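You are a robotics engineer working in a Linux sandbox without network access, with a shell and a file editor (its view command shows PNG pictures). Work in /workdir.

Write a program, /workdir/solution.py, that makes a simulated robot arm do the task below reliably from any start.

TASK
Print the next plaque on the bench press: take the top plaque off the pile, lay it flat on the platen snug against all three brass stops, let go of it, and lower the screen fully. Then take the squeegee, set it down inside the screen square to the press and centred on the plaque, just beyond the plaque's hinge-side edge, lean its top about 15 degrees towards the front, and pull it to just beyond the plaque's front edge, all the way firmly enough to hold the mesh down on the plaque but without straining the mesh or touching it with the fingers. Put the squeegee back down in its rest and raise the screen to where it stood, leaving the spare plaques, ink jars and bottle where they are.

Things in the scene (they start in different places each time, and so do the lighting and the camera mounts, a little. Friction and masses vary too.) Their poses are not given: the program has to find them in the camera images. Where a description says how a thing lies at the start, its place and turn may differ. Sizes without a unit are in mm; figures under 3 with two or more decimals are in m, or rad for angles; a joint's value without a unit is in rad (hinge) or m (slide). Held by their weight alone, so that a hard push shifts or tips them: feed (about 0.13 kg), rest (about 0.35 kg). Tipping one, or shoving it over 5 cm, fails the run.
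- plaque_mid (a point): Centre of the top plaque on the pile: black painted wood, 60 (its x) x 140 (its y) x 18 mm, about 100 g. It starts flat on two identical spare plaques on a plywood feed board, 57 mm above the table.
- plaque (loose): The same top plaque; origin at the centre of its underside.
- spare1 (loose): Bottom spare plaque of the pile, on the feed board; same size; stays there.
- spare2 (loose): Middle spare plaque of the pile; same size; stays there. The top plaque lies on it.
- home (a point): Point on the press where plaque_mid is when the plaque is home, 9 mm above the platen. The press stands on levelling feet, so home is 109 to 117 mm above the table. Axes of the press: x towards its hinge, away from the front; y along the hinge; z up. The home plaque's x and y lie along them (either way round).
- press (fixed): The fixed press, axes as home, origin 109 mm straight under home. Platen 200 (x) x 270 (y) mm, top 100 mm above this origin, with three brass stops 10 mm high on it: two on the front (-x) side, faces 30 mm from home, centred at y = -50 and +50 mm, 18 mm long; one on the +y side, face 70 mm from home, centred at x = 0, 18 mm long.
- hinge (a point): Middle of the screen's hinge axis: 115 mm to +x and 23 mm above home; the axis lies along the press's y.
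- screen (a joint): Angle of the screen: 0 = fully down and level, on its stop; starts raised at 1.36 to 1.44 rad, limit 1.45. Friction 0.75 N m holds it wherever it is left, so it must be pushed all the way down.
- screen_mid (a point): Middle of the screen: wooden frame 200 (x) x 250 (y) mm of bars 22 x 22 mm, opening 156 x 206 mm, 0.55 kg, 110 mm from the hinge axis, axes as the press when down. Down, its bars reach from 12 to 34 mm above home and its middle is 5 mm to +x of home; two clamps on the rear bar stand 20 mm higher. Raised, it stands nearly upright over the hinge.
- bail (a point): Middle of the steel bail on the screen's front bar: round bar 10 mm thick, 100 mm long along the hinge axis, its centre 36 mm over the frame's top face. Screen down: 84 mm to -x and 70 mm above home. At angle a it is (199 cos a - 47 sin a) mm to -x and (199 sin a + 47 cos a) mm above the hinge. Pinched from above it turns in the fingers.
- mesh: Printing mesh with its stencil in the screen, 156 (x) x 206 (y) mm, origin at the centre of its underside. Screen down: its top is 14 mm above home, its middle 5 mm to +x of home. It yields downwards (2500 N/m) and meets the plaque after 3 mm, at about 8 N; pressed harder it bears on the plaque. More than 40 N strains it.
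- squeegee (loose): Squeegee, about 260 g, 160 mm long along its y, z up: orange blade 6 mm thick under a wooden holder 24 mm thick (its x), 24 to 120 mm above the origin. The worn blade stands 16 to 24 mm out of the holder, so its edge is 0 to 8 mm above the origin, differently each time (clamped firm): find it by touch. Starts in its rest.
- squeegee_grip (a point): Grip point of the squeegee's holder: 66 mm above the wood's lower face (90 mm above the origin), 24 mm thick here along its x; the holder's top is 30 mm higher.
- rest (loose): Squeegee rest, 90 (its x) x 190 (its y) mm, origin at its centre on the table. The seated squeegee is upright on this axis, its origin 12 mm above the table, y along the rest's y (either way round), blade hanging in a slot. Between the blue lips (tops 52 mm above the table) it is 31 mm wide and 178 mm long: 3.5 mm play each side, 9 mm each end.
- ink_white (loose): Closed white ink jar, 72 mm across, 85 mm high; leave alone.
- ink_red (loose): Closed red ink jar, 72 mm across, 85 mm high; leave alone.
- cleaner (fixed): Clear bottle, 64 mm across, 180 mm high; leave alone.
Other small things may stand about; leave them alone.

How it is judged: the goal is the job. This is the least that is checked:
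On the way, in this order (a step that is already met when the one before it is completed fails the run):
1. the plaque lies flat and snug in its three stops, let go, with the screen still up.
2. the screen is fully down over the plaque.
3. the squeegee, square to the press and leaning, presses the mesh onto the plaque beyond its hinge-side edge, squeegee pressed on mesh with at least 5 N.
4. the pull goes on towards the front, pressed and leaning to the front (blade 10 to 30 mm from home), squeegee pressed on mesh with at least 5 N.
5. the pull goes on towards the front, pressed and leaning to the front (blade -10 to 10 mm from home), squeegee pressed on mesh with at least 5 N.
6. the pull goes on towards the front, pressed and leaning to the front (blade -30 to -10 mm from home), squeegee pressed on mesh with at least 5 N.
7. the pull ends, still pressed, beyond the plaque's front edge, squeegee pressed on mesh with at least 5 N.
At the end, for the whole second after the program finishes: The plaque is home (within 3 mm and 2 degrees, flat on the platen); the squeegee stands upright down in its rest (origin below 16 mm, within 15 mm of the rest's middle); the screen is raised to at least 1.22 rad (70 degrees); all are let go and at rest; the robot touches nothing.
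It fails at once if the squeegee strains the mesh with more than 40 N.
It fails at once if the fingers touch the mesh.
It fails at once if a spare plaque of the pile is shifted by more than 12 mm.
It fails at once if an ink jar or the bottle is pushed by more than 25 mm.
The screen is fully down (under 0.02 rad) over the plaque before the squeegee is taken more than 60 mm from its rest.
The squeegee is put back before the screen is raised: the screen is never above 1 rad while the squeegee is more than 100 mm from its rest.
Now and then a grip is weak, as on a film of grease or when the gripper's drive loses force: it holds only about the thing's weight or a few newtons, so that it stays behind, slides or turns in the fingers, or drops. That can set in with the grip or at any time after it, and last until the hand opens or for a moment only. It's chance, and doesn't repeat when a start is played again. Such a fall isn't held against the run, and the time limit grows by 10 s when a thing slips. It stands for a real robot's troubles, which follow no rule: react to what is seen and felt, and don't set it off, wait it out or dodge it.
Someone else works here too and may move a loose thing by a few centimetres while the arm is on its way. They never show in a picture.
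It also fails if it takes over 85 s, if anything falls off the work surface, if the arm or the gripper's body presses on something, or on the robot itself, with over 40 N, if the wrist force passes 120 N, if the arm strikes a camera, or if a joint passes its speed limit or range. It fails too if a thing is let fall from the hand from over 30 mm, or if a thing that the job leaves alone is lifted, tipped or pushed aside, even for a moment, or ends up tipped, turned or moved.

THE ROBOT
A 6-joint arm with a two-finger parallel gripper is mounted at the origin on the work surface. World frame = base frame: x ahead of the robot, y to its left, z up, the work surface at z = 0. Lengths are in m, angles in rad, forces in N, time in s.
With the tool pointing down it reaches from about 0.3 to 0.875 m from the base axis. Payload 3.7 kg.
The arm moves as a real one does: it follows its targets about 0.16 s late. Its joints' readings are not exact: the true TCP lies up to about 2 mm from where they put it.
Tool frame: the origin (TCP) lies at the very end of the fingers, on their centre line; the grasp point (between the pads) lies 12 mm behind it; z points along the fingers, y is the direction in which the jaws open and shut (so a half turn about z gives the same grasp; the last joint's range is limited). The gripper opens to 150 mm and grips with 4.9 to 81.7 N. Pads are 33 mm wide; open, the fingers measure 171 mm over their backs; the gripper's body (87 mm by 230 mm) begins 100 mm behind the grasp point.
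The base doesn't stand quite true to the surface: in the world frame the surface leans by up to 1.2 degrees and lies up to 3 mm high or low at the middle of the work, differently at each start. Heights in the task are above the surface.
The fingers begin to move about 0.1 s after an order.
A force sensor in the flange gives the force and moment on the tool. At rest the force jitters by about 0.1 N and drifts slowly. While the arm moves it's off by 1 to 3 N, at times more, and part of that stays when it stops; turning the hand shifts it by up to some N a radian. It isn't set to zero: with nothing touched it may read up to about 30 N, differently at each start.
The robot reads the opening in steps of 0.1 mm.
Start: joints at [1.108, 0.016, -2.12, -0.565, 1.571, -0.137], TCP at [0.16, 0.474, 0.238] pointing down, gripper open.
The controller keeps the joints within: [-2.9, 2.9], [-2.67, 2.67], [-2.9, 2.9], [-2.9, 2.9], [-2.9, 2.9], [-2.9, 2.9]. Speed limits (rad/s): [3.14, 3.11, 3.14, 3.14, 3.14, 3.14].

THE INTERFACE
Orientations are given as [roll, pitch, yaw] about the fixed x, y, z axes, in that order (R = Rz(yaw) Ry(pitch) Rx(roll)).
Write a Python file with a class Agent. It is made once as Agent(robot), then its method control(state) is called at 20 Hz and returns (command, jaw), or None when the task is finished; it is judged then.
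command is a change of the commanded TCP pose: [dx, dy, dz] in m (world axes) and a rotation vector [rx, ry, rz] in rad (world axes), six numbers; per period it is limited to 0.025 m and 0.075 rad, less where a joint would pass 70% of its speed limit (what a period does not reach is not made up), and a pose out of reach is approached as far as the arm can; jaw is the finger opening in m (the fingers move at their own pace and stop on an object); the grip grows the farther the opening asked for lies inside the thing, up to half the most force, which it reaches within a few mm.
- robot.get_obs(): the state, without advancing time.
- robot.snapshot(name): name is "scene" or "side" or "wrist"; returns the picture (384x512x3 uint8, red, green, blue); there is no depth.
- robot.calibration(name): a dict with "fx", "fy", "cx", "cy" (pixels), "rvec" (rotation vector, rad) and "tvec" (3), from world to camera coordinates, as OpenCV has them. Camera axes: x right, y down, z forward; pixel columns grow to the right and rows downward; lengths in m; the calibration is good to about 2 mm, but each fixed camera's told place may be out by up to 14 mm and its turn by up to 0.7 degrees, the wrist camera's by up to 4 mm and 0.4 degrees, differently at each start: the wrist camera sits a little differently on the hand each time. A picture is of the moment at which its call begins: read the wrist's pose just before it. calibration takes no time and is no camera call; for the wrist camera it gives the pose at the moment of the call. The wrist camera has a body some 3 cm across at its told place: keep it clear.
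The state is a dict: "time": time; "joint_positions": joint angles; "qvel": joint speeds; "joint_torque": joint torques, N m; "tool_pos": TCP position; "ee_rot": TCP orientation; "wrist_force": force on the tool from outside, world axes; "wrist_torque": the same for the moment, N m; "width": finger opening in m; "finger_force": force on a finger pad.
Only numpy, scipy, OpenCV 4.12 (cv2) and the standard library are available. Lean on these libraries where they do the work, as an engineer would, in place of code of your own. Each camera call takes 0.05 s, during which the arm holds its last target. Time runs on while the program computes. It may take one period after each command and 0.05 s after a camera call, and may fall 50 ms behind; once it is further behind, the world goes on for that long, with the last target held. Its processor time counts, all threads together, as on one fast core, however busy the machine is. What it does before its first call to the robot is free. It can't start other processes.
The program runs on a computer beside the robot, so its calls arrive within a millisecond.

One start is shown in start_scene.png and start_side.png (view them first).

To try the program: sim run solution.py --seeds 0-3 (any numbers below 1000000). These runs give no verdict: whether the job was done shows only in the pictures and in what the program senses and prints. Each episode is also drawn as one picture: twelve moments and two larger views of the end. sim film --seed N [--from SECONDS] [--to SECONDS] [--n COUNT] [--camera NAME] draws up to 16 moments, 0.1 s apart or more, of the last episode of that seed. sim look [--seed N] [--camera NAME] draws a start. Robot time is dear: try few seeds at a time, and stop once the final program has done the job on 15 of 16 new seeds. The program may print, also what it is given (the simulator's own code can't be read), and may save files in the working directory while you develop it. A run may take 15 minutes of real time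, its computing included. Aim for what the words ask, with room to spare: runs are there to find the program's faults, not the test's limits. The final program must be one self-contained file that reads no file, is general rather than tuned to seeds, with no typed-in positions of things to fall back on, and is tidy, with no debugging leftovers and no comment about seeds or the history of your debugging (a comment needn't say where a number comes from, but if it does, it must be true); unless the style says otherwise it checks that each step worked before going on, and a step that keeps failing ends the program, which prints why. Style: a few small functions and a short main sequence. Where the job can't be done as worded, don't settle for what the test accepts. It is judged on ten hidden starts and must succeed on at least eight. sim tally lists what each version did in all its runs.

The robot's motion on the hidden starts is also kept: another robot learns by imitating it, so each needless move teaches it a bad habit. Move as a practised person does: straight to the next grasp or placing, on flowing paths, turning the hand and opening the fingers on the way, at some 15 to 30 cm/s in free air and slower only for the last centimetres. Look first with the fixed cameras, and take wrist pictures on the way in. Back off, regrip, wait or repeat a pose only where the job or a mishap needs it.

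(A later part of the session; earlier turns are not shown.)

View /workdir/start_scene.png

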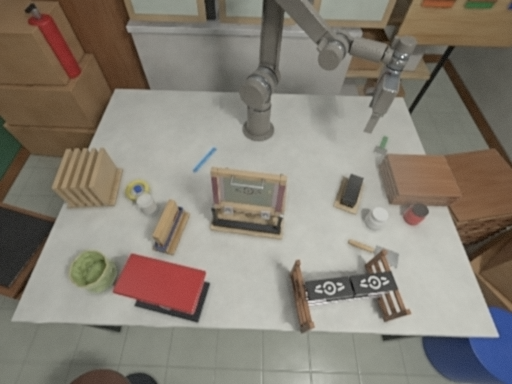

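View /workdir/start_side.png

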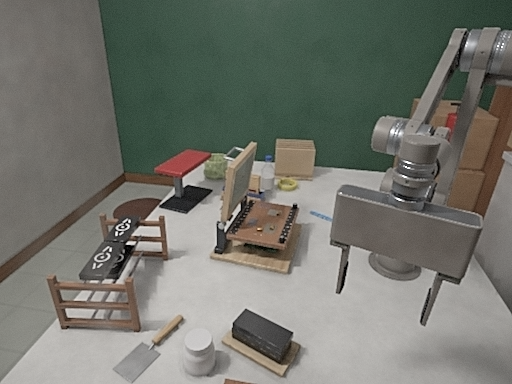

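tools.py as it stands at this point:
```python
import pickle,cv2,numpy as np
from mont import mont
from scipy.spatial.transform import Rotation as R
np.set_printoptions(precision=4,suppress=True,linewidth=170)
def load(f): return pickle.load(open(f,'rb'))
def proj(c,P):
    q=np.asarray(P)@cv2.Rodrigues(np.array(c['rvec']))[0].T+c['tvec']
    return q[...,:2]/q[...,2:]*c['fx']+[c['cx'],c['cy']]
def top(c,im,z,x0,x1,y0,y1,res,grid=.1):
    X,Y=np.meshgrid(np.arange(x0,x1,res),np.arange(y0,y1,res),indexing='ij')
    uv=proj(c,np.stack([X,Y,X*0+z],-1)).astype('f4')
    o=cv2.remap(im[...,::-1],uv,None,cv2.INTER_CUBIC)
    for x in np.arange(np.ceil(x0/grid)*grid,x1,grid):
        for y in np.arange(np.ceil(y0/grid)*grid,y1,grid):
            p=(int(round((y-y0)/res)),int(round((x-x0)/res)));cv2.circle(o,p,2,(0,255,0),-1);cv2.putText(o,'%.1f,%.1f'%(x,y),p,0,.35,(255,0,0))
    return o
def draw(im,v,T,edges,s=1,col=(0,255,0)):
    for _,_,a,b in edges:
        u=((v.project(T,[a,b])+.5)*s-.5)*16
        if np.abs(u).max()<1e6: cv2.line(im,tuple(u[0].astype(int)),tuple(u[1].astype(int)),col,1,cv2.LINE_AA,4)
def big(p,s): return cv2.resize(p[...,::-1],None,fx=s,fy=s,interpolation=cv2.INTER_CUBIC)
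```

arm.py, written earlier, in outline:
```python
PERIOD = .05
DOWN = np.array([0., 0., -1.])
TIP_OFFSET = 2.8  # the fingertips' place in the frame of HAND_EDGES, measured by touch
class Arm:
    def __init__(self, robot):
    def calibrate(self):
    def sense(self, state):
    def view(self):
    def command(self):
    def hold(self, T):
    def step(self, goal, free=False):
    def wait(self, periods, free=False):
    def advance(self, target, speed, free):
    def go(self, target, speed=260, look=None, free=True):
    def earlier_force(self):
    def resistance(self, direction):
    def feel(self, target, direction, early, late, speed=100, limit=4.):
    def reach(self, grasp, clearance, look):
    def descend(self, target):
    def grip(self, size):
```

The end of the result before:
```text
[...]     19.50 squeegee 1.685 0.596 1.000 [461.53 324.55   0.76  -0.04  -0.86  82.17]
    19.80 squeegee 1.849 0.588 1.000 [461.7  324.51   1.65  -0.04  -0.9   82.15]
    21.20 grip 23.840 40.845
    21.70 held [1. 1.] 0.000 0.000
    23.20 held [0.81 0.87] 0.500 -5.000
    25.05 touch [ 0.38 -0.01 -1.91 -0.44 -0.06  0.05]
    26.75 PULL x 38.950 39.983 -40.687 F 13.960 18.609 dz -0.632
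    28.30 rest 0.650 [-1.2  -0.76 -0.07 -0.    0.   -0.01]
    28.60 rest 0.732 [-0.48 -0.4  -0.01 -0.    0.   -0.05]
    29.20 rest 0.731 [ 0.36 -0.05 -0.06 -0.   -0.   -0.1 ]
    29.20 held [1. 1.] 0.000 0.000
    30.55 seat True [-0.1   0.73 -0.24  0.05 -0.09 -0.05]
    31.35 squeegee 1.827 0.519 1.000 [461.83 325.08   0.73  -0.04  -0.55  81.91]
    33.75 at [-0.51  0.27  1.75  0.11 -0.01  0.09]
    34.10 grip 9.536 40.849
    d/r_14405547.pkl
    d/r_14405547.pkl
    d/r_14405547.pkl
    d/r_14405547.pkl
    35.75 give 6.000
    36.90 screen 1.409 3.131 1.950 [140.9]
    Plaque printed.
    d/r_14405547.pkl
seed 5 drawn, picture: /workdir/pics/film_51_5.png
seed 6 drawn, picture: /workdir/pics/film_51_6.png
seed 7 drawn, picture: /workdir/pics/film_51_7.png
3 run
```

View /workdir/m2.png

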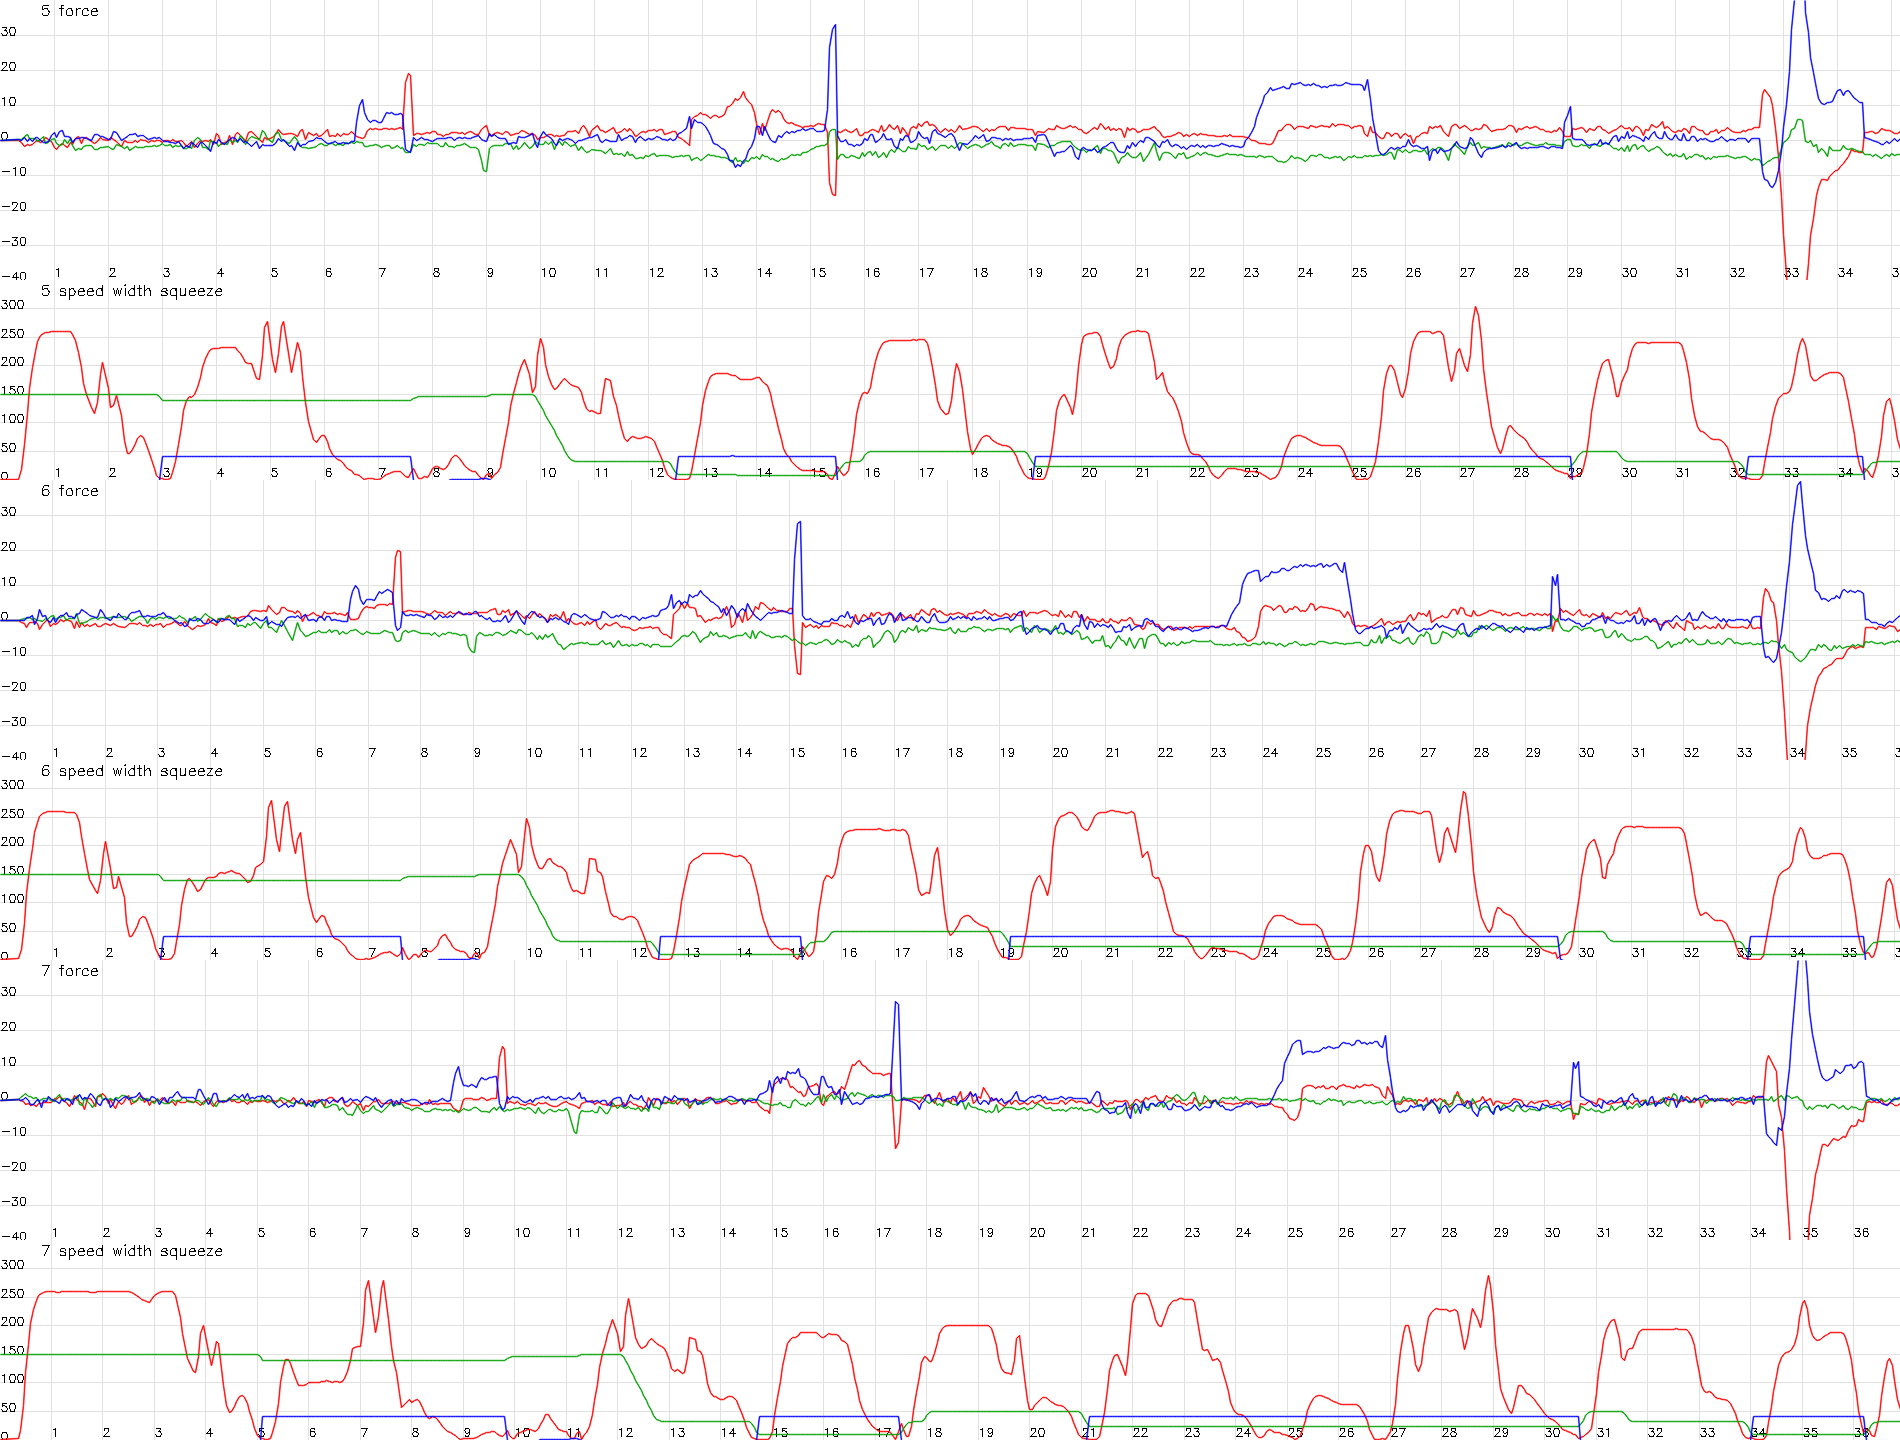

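```bash
cd /workdir; cat > t9.py <<'E'
import sys
from tools import *
from lib import *
np.set_printoptions(precision=2)
D=load(f'd/run{sys.argv[1]}.pkl');L=np.array(D['log']);P=[r[1] for k,g,e,r in D['fits'] if len(e)>40 and r[0]>.8][-1]
L=L[(L[:,0]>float(sys.argv[2]))&(L[:,0]<float(sys.argv[3]))]
for l in L:
    o=[l[0]]
    for c in (l[1:7]-l[22:28],l[7:13]):
        x,y,z,_,p,_=coords(inv(P)@pose(*c));o+=[np.hypot(115-x,z-7)-204.5,np.arctan2(z-7,115-x)-.232]
    print(np.array(o),(l[13:16]-L[0,13:16])@P[:3,:3],(l[16:19]-L[0,16:19])@P[:3,:3],l[20:25])
E
python3 t9.py 7 33.7 36.2; python3 t9.py 7 14.5 16.6 | awk 'NR%2'
```

```text
[33.75 -0.03 -0.    0.65  0.01] [0. 0. 0.] [0. 0. 0.] [32.04  0.   -0.17 -1.12 -1.71]
[33.8  -0.03 -0.    0.32  0.  ] [-0.31 -0.58  0.5 ] [-0.    0.    0.01] [32.04  0.   -0.17 -1.12 -1.71]
[33.85 -0.03 -0.    0.03 -0.  ] [-0.25 -0.41  0.47] [0.02 0.   0.01] [32.04  0.   -0.17 -1.12 -1.71]
[33.9  -0.03 -0.   -0.18 -0.  ] [-0.6  -0.67  0.04] [0.   0.02 0.01] [28.16  0.   -0.17 -1.12 -1.71]
[33.95 -0.03 -0.   -0.36 -0.  ] [-0.04 -0.57  0.17] [-0.02  0.01  0.01] [21.01  0.   -0.17 -1.12 -1.71]
[34.   -0.03 -0.   -0.47 -0.  ] [-0.12 -0.53  0.5 ] [0.01 0.01 0.  ] [12.81  0.   -0.17 -1.12 -1.71]
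[34.05 -0.03 -0.   -0.63 -0.  ] [ 1.62 -0.3  -1.43] [ 0.05 -0.34 -0.08] [ 9.54 40.88 -0.17 -1.12 -1.71]
[34.1  -0.03 -0.   -0.63 -0.  ] [ 1.02 -0.5   0.64] [ 0.04 -0.22 -0.08] [ 9.54 40.85 -0.17 -1.12 -1.71]
[34.15 -0.06  0.01 -0.64 -0.  ] [ 1.13 -0.31  0.76] [ 0.03 -0.22 -0.09] [ 9.54 40.85 -0.17 -1.12 -1.71]
[34.2  -0.15  0.02 -0.63 -0.  ] [ 1.24 -0.22  0.82] [ 0.02 -0.22 -0.08] [ 9.54 40.85 -0.17 -1.12 -1.71]
[34.25 -0.31  0.04 -0.65 -0.  ] [ 1.27 -0.29  0.77] [ 0.04 -0.22 -0.08] [ 9.54 40.85 -0.17 -1.12 -1.71]
[34.3  -0.52  0.07 -0.57 -0.  ] [11.21  0.69 -9.84] [ 0.24 -2.64 -0.08] [ 9.54 40.85 -0.17 -1.12 -1.71]
[34.35 -0.73  0.11 -0.54  0.  ] [ 13.21   0.56 -10.58] [ 0.25 -2.9  -0.07] [ 9.54 40.85 -0.17 -1.12 -1.71]
[34.4  -0.84  0.15 -0.52  0.01] [ 11.38   1.57 -11.5 ] [ 0.28 -2.56 -0.06] [ 9.54 40.85 -0.17 -1.12 -1.71]
[34.45 -0.97  0.2  -0.49  0.03] [ 10.21   0.05 -12.34] [ 0.26 -2.13 -0.05] [ 9.54 40.85 -0.17 -1.12 -1.71]
[34.5  -1.12  0.24 -0.47  0.05] [  8.62   0.34 -13.23] [ 0.22 -1.5  -0.06] [ 9.54 40.85 -0.17 -1.12 -1.71]
[34.55 -1.29  0.28 -0.41  0.08] [-0.84  0.07 -8.05] [ 0.03  0.47 -0.06] [ 9.54 40.85 -0.17 -1.12 -1.71]
[34.6  -1.43  0.33 -0.33  0.12] [-4.76  0.14 -8.95] [-0.07  1.27 -0.07] [ 9.54 40.86 -0.17 -1.12 -1.71]
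[34.65 -1.52  0.37 -0.28  0.16] [-13.77  -2.23  -4.93] [-0.25  3.41 -0.07] [ 9.54 40.87 -0.17 -1.12 -1.71]
[34.7  -1.54  0.42 -0.2   0.19] [-24.84  -1.7    1.74] [-0.48  6.31 -0.07] [ 9.54 40.8  -0.17 -1.12 -1.71]
[34.75 -1.47  0.46 -0.11  0.23] [-36.93  -3.22   9.02] [-0.74  8.93 -0.09] [ 9.54 40.76 -0.17 -1.12 -1.71]
[34.8  -1.28  0.5  -0.03  0.27] [-50.53  -5.29  17.29] [-1.   11.8  -0.08] [ 9.54 40.84 -0.17 -1.12 -1.71]
[34.85 -0.95  0.55  0.03  0.31] [-63.63  -6.2   27.18] [-1.35 15.22 -0.09] [ 9.54 40.84 -0.17 -1.12 -1.71]
[34.9  -0.47  0.59  0.12  0.35] [-76.49  -7.16  37.53] [-1.7  18.32 -0.09] [ 9.54 40.83 -0.17 -1.12 -1.71]
[34.95  0.15  0.64  0.27  0.4 ] [-78.88  -8.24  45.11] [-1.89 18.61 -0.09] [ 9.54 40.83 -0.17 -1.12 -1.71]
[35.    0.9   0.68  0.44  0.45] [-76.05  -8.12  50.44] [-2.04 18.25 -0.11] [ 9.54 40.83 -0.17 -1.12 -1.71]
[35.05  1.73  0.72  0.73  0.51] [-61.2   -8.29  44.7 ] [-1.96 14.81 -0.12] [ 9.54 40.84 -0.17 -1.12 -1.71]
[35.1   2.56  0.77  1.07  0.57] [-43.63  -7.31  34.48] [-1.65 10.56 -0.11] [ 9.54 40.84 -0.17 -1.12 -1.71]
[35.15  3.35  0.81  1.39  0.63] [-32.15  -5.43  25.13] [-1.14  7.99 -0.1 ] [ 9.54 40.84 -0.17 -1.12 -1.71]
[35.2   4.03  0.86  1.7   0.67] [-27.3   -5.81  18.68] [-1.    6.6  -0.09] [ 9.54 40.84 -0.17 -1.12 -1.71]
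[35.25  4.57  0.9   2.    0.71] [-20.58  -4.22  14.46] [-0.87  5.35 -0.09] [ 9.54 40.84 -0.17 -1.12 -1.71]
[35.3   4.94  0.94  2.32  0.76] [-18.57  -3.94  11.42] [-0.79  4.42 -0.06] [ 9.54 40.85 -0.17 -1.12 -1.71]
[35.35  5.17  0.99  2.6   0.8 ] [-14.31  -3.42   7.77] [-0.72  3.79 -0.08] [ 9.54 40.85 -0.17 -1.12 -1.71]
[35.4   5.31  1.03  2.89  0.84] [-12.11  -3.52   6.37] [-0.7   3.41 -0.07] [ 9.54 40.85 -0.17 -1.12 -1.71]
[35.45  5.37  1.07  3.2   0.89] [-11.94  -3.36   5.59] [-0.68  3.15 -0.06] [ 9.54 40.85 -0.17 -1.12 -1.71]
[35.5   5.38  1.12  3.49  0.93] [-12.46  -4.28   5.61] [-0.71  3.05 -0.06] [ 9.54 40.85 -0.17 -1.12 -1.71]
[35.55  5.38  1.16  3.82  0.97] [-11.45  -3.01   6.12] [-0.75  2.93 -0.06] [ 9.54 40.85 -0.17 -1.12 -1.71]
[35.6   5.38  1.21  4.13  1.02] [-10.46  -2.82   6.63] [-0.78  2.86 -0.05] [ 9.54 40.85 -0.17 -1.12 -1.71]
[35.65  5.38  1.25  4.42  1.06] [-10.57  -2.98   8.5 ] [-0.82  2.78 -0.05] [ 9.54 40.85 -0.17 -1.12 -1.71]
[35.7   5.38  1.29  4.73  1.11] [-10.74  -4.08   7.79] [-0.84  2.68 -0.05] [ 9.54 40.85 -0.17 -1.12 -1.71]
[35.75  5.52  1.33  5.06  1.15] [-10.34  -3.65   7.46] [-0.85  2.58 -0.04] [ 9.54 40.85 -0.17 -1.12 -1.71]
[35.8   5.7   1.36  5.34  1.2 ] [-9.64 -2.94  8.29] [-0.86  2.45 -0.05] [ 9.54 40.85 -0.17 -1.12 -1.71]
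[35.85  5.86  1.38  5.63  1.24] [-9.97 -3.98  9.92] [-0.86  2.3  -0.02] [ 9.54 40.85 -0.17 -1.12 -1.71]
[35.9   5.95  1.4   5.89  1.28] [-7.94 -3.86  9.79] [-0.8   2.13 -0.04] [ 9.54 40.85 -0.17 -1.12 -1.71]
[35.95  5.97  1.4   6.11  1.32] [-6.75 -2.79 10.15] [-0.76  2.   -0.04] [ 9.54 40.85 -0.17 -1.12 -1.71]
[36.    5.97  1.4   6.31  1.35] [-6.82 -3.34  8.94] [-0.74  1.89 -0.03] [ 9.54 40.85 -0.17 -1.12 -1.71]
[36.05  5.97  1.4   6.44  1.37] [-6.53 -3.33  9.43] [-0.71  1.83 -0.03] [ 9.54 40.85 -0.17 -1.12 -1.71]
[36.1   5.97  1.4   6.52  1.39] [-4.84 -3.56 10.67] [-0.71  1.75 -0.04] [ 9.54 40.85 -0.17 -1.12 -1.71]
[36.15  5.97  1.4   6.59  1.4 ] [-5.39 -3.76 10.85] [-0.71  1.75 -0.04] [ 9.54 40.85 -0.17 -1.12 -1.71]
[14.55 -0.03  1.4  -0.78  1.4 ] [0. 0. 0.] [0. 0. 0.] [32.04  0.    0.13 -0.35 -2.12]
[14.65 -0.03  1.4  -1.12  1.41] [-0.47 -0.34  0.19] [-0.    0.01 -0.  ] [21.01  0.    0.13 -0.35 -2.12]
[14.75 -0.03  1.4  -1.17  1.41] [-1.41 -0.78  1.79] [-0.17  0.25 -0.09] [ 9.54 40.87  0.13 -0.35 -2.12]
[14.85 -0.04  1.4  -1.2   1.41] [-2.46 -1.52  2.11] [-0.25  0.52 -0.11] [ 9.54 40.85  0.13 -0.35 -2.12]
[14.95 -0.24  1.36 -1.2   1.41] [-3.41 -2.1   5.72] [-0.37  0.82 -0.1 ] [ 9.54 40.85  0.13 -0.35 -2.12]
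[15.05 -0.5   1.29 -1.18  1.4 ] [ 4.84 -1.07  5.52] [-0.16 -0.98 -0.12] [ 9.54 40.85  0.13 -0.35 -2.12]
[15.15 -0.4   1.2  -1.22  1.36] [ 6.36 -0.44  4.8 ] [-0.21 -1.61 -0.11] [ 9.54 40.85  0.13 -0.35 -2.12]
[15.25 -0.3   1.11 -1.01  1.3 ] [ 6.5  -1.24  6.06] [-0.19 -1.64 -0.13] [ 9.54 40.85  0.13 -0.35 -2.12]
[15.35 -0.18  1.02 -0.72  1.22] [ 4.02 -2.16  7.67] [-0.24 -1.42 -0.12] [ 9.54 40.85  0.13 -0.35 -2.12]
[15.45 -0.07  0.93 -0.39  1.13] [3.39 0.09 7.66] [-0.24 -1.18 -0.14] [ 9.54 40.85  0.13 -0.35 -2.12]
[15.55  0.06  0.84 -0.34  1.04] [ 2.74 -1.39  6.72] [-0.15 -1.09 -0.15] [ 9.54 40.85  0.13 -0.35 -2.12]
[15.65  0.18  0.75 -0.84  0.95] [ 1.7  -2.04  6.1 ] [-0.11 -0.93 -0.14] [ 9.54 40.85  0.13 -0.35 -2.12]
[15.75  0.26  0.66 -1.27  0.85] [ 4.21 -1.09  2.84] [-0.02 -1.07 -0.13] [ 9.54 40.85  0.13 -0.35 -2.12]
[15.85  0.29  0.57 -1.6   0.76] [4.82 0.94 1.67] [ 0.09 -1.45 -0.14] [ 9.54 40.85  0.13 -0.35 -2.12]
[15.95  0.27  0.48 -1.66  0.67] [-0.73 -1.16  6.77] [ 0.03 -0.47 -0.15] [ 9.54 40.85  0.13 -0.35 -2.12]
[16.05  0.28  0.39 -1.51  0.58] [ 1.29 -0.55  4.65] [ 0.11 -0.99 -0.14] [ 9.54 40.85  0.13 -0.35 -2.12]
[16.15  0.31  0.3  -1.6   0.49] [2.38 1.35 3.81] [ 0.17 -0.93 -0.16] [ 9.54 40.85  0.13 -0.35 -2.12]
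[16.25  0.33  0.21 -1.64  0.4 ] [1.76 0.96 1.67] [ 0.21 -0.92 -0.15] [ 9.54 40.85  0.13 -0.35 -2.12]
[16.35  0.58  0.14 -1.49  0.31] [ 4.1  -0.18 -1.16] [ 0.27 -1.47 -0.14] [ 9.54 40.85  0.13 -0.35 -2.12]
[16.45  0.81  0.08 -1.22  0.22] [5.84 0.76 1.07] [ 0.35 -1.59 -0.15] [ 9.54 40.85  0.13 -0.35 -2.12]
[16.55  0.85  0.05 -0.97  0.15] [10.26  2.7  -1.15] [ 0.48 -2.47 -0.14] [ 9.54 40.85  0.13 -0.35 -2.12]
```

```bash
cd /workdir; cat > x1_.py <<'E'

def job(arm, robot):
    global log
    real=log; log=lambda *a:0
    arm.calibrate(); bench = Bench(robot)
    yield from arm.go(bench.press @ pose(-50, 200, 130, pitch=-TILT))
    yield from arm.go(bench.press @ pose(-30, 0, 90, pitch=-TILT)); yield from arm.wait(6,True)
    bench.see_press(arm.view())
    yield from rise_to_bail(arm, bench)
    for name,pf,bias,gain in (('vertical',lambda a:0,1.2,.0),('lean15',lambda a:np.interp(a,[0,.8,1.35],[-.26,-.26,0]),1.,.0),('lean15 I',lambda a:np.interp(a,[0,.8,1.35],[-.26,-.26,0]),1.,.005),('corot',lambda a:np.interp(a,[0,.1,.65,1.35],[-.2,-.2,.35,0]),1.,.0)):
        yield from move_screen(arm, bench, True)
        P=lambda a:at_bail(bench,a)@pose(z=16,yaw=-bench.turn)@pose(pitch=pf(a))@pose(z=-16,yaw=bench.turn)
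        yield from arm.go(above(P(0),35)); yield from arm.descend(P(0)); yield from arm.grip(10)
        zero,give,F,q=arm.earlier_force(),bias,[],[]
        for a in np.r_[np.linspace(0,1.38,32),[1.38]*8]:
            radial = (bench.press @ screen_pose(a))[:3, :3] @ (-.973, 0, .23)
            f=(arm.forces[-1]-zero)@radial;F.append(f);give+=gain*f;q.append(robot.get_obs()['joint_positions'][2])
            yield from arm.step(pose(*give*radial)@P(a))
        print(name,np.round(F[::2]).astype(int),min(q),max(q));bench.angle=1.38
        yield from arm.release(32); yield from arm.go(above(arm.goal,45),200,free=False)
E
cat vis.py arm.py task.py devtail.py x1_.py > x1.py; sim run x1.py --seeds 10-11
```

```text
seed 10: ran (38.92 s, 0.12 s of it while the program computed)
  peaks (forces smoothed over 0.04 s; joint_speed as a share of its limit): {'wrist_N': 97.64, 'joint_speed': 0.68}
  printed:
    vertical [ -1  -1 -19 -21 -22 -16  -5   8  17  29  30  28  25  22  21  19  16  13  11  12] -2.265621138086028 -1.3459308345705359
    d/r_14678553.pkl
    lean15 [-13 -12 -30 -31 -28 -22  -2  25  59  58  35  25  20  15   9   7   5   4   4   4] -2.5257993040300346 -1.3611074515611832
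    d/r_14678553.pkl
    d/r_14678553.pkl
    d/r_14678553.pkl
    d/r_14678553.pkl
    lean15 I [-12 -12 -29 -30 -21  -8  14  51  91  69  36  18  17  10   4   2   4   1   2   4] -2.5257634076811026 -1.3557884740611932
    corot [ -9  -9 -28 -31 -27  -8  15  25  34  35  40  38  28  26  24  23  22  16  14  12] -2.468914505846247 -1.3477519638997413
    d/r_14678553.pkl
seed 11: ran (10.22 s, 0.12 s of it while the program computed)
  peaks (forces smoothed over 0.04 s; joint_speed as a share of its limit): {'wrist_N': 45.77, 'joint_speed': 0.44}
  printed:
    Stopped: the hand ran into something
    d/r_14579458.pkl
seed 10 drawn, picture: /workdir/pics/film_53_10.png
seed 11 drawn, picture: /workdir/pics/film_53_11.png
2 run
```

```bash
cd /workdir; mv d/r_14579458.pkl d/run11.pkl; python3 t9.py 11 7.6 9.5; python3 - <<'E'
from tools import *
L=np.array(load('d/run11.pkl')['log']);print(L[-40::3,[0,7,8,9,28,29,30,31,32,33]])
E
sim film --seed 11 --from 7.5 --to 9.5 --n 4 --camera side
```

View /workdir/pics/film_53_11.png

```text
[[  6.975  388.192   91.0305 245.8618   0.0635  -0.2637  -2.3237  -0.4907   1.5636   1.8221]
 [  7.125  372.3281  93.9199 224.246    0.0737  -0.2707  -2.4043  -0.564    1.5638   1.8321]
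 [  7.275  359.8488  96.1548 201.9453   0.0822  -0.2598  -2.4825  -0.6551   1.5638   1.8407]
 [  7.425  351.6719  97.5797 182.9248   0.088   -0.2339  -2.5428  -0.7411   1.5639   1.8466]
 [  7.575  347.8843  98.2284 171.8725   0.0908  -0.2116  -2.5761  -0.7969   1.5638   1.8495]
 [  7.725  346.1977  98.5071 166.1592   0.092   -0.1977  -2.5932  -0.8281   1.5638   1.8508]
 [  7.875  345.344   98.6533 162.9749   0.0926  -0.1893  -2.6025  -0.8462   1.5638   1.8515]
 [  8.025  344.7651  98.7575 160.7205   0.0931  -0.183   -2.6092  -0.8595   1.5638   1.8519]
 [  8.175  344.2215  98.8406 158.5615   0.0935  -0.1768  -2.6155  -0.8721   1.5638   1.8523]
 [  8.325  343.7288  98.9376 156.4487   0.0939  -0.1704  -2.6215  -0.8847   1.5638   1.8528]
 [  8.475  343.3624  99.0213 154.4615   0.0943  -0.164   -2.6275  -0.8978   1.5637   1.8532]
 [  8.625  342.2676  99.0121 153.2687   0.0948  -0.1626  -2.6301  -0.8996   1.5634   1.8534]
 [  8.775  340.5307  98.8654 152.3525   0.0949  -0.1642  -2.6287  -0.89     1.5634   1.8534]
 [  8.925  340.2395  98.8724 158.1014   0.0949  -0.1861  -2.6125  -0.8485   1.5635   1.8534]]
picture: /workdir/pics/part_1_11.png
Traceback (most recent call last):
  File "/workdir/t9.py", line 5, in <module>
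    D=load(f'd/run{sys.argv[1]}.pkl');L=np.array(D['log']);P=[r[1] for k,g,e,r in D['fits'] if len(e)>40 and r[0]>.8][-1]
                                                             ~~~~~~~~~~~~~~~~~~~~~~~~~~~~~~~~~~~~~~~~~~~~~~~~~~~~~~~~^^^^
IndexError: list index out of range
```

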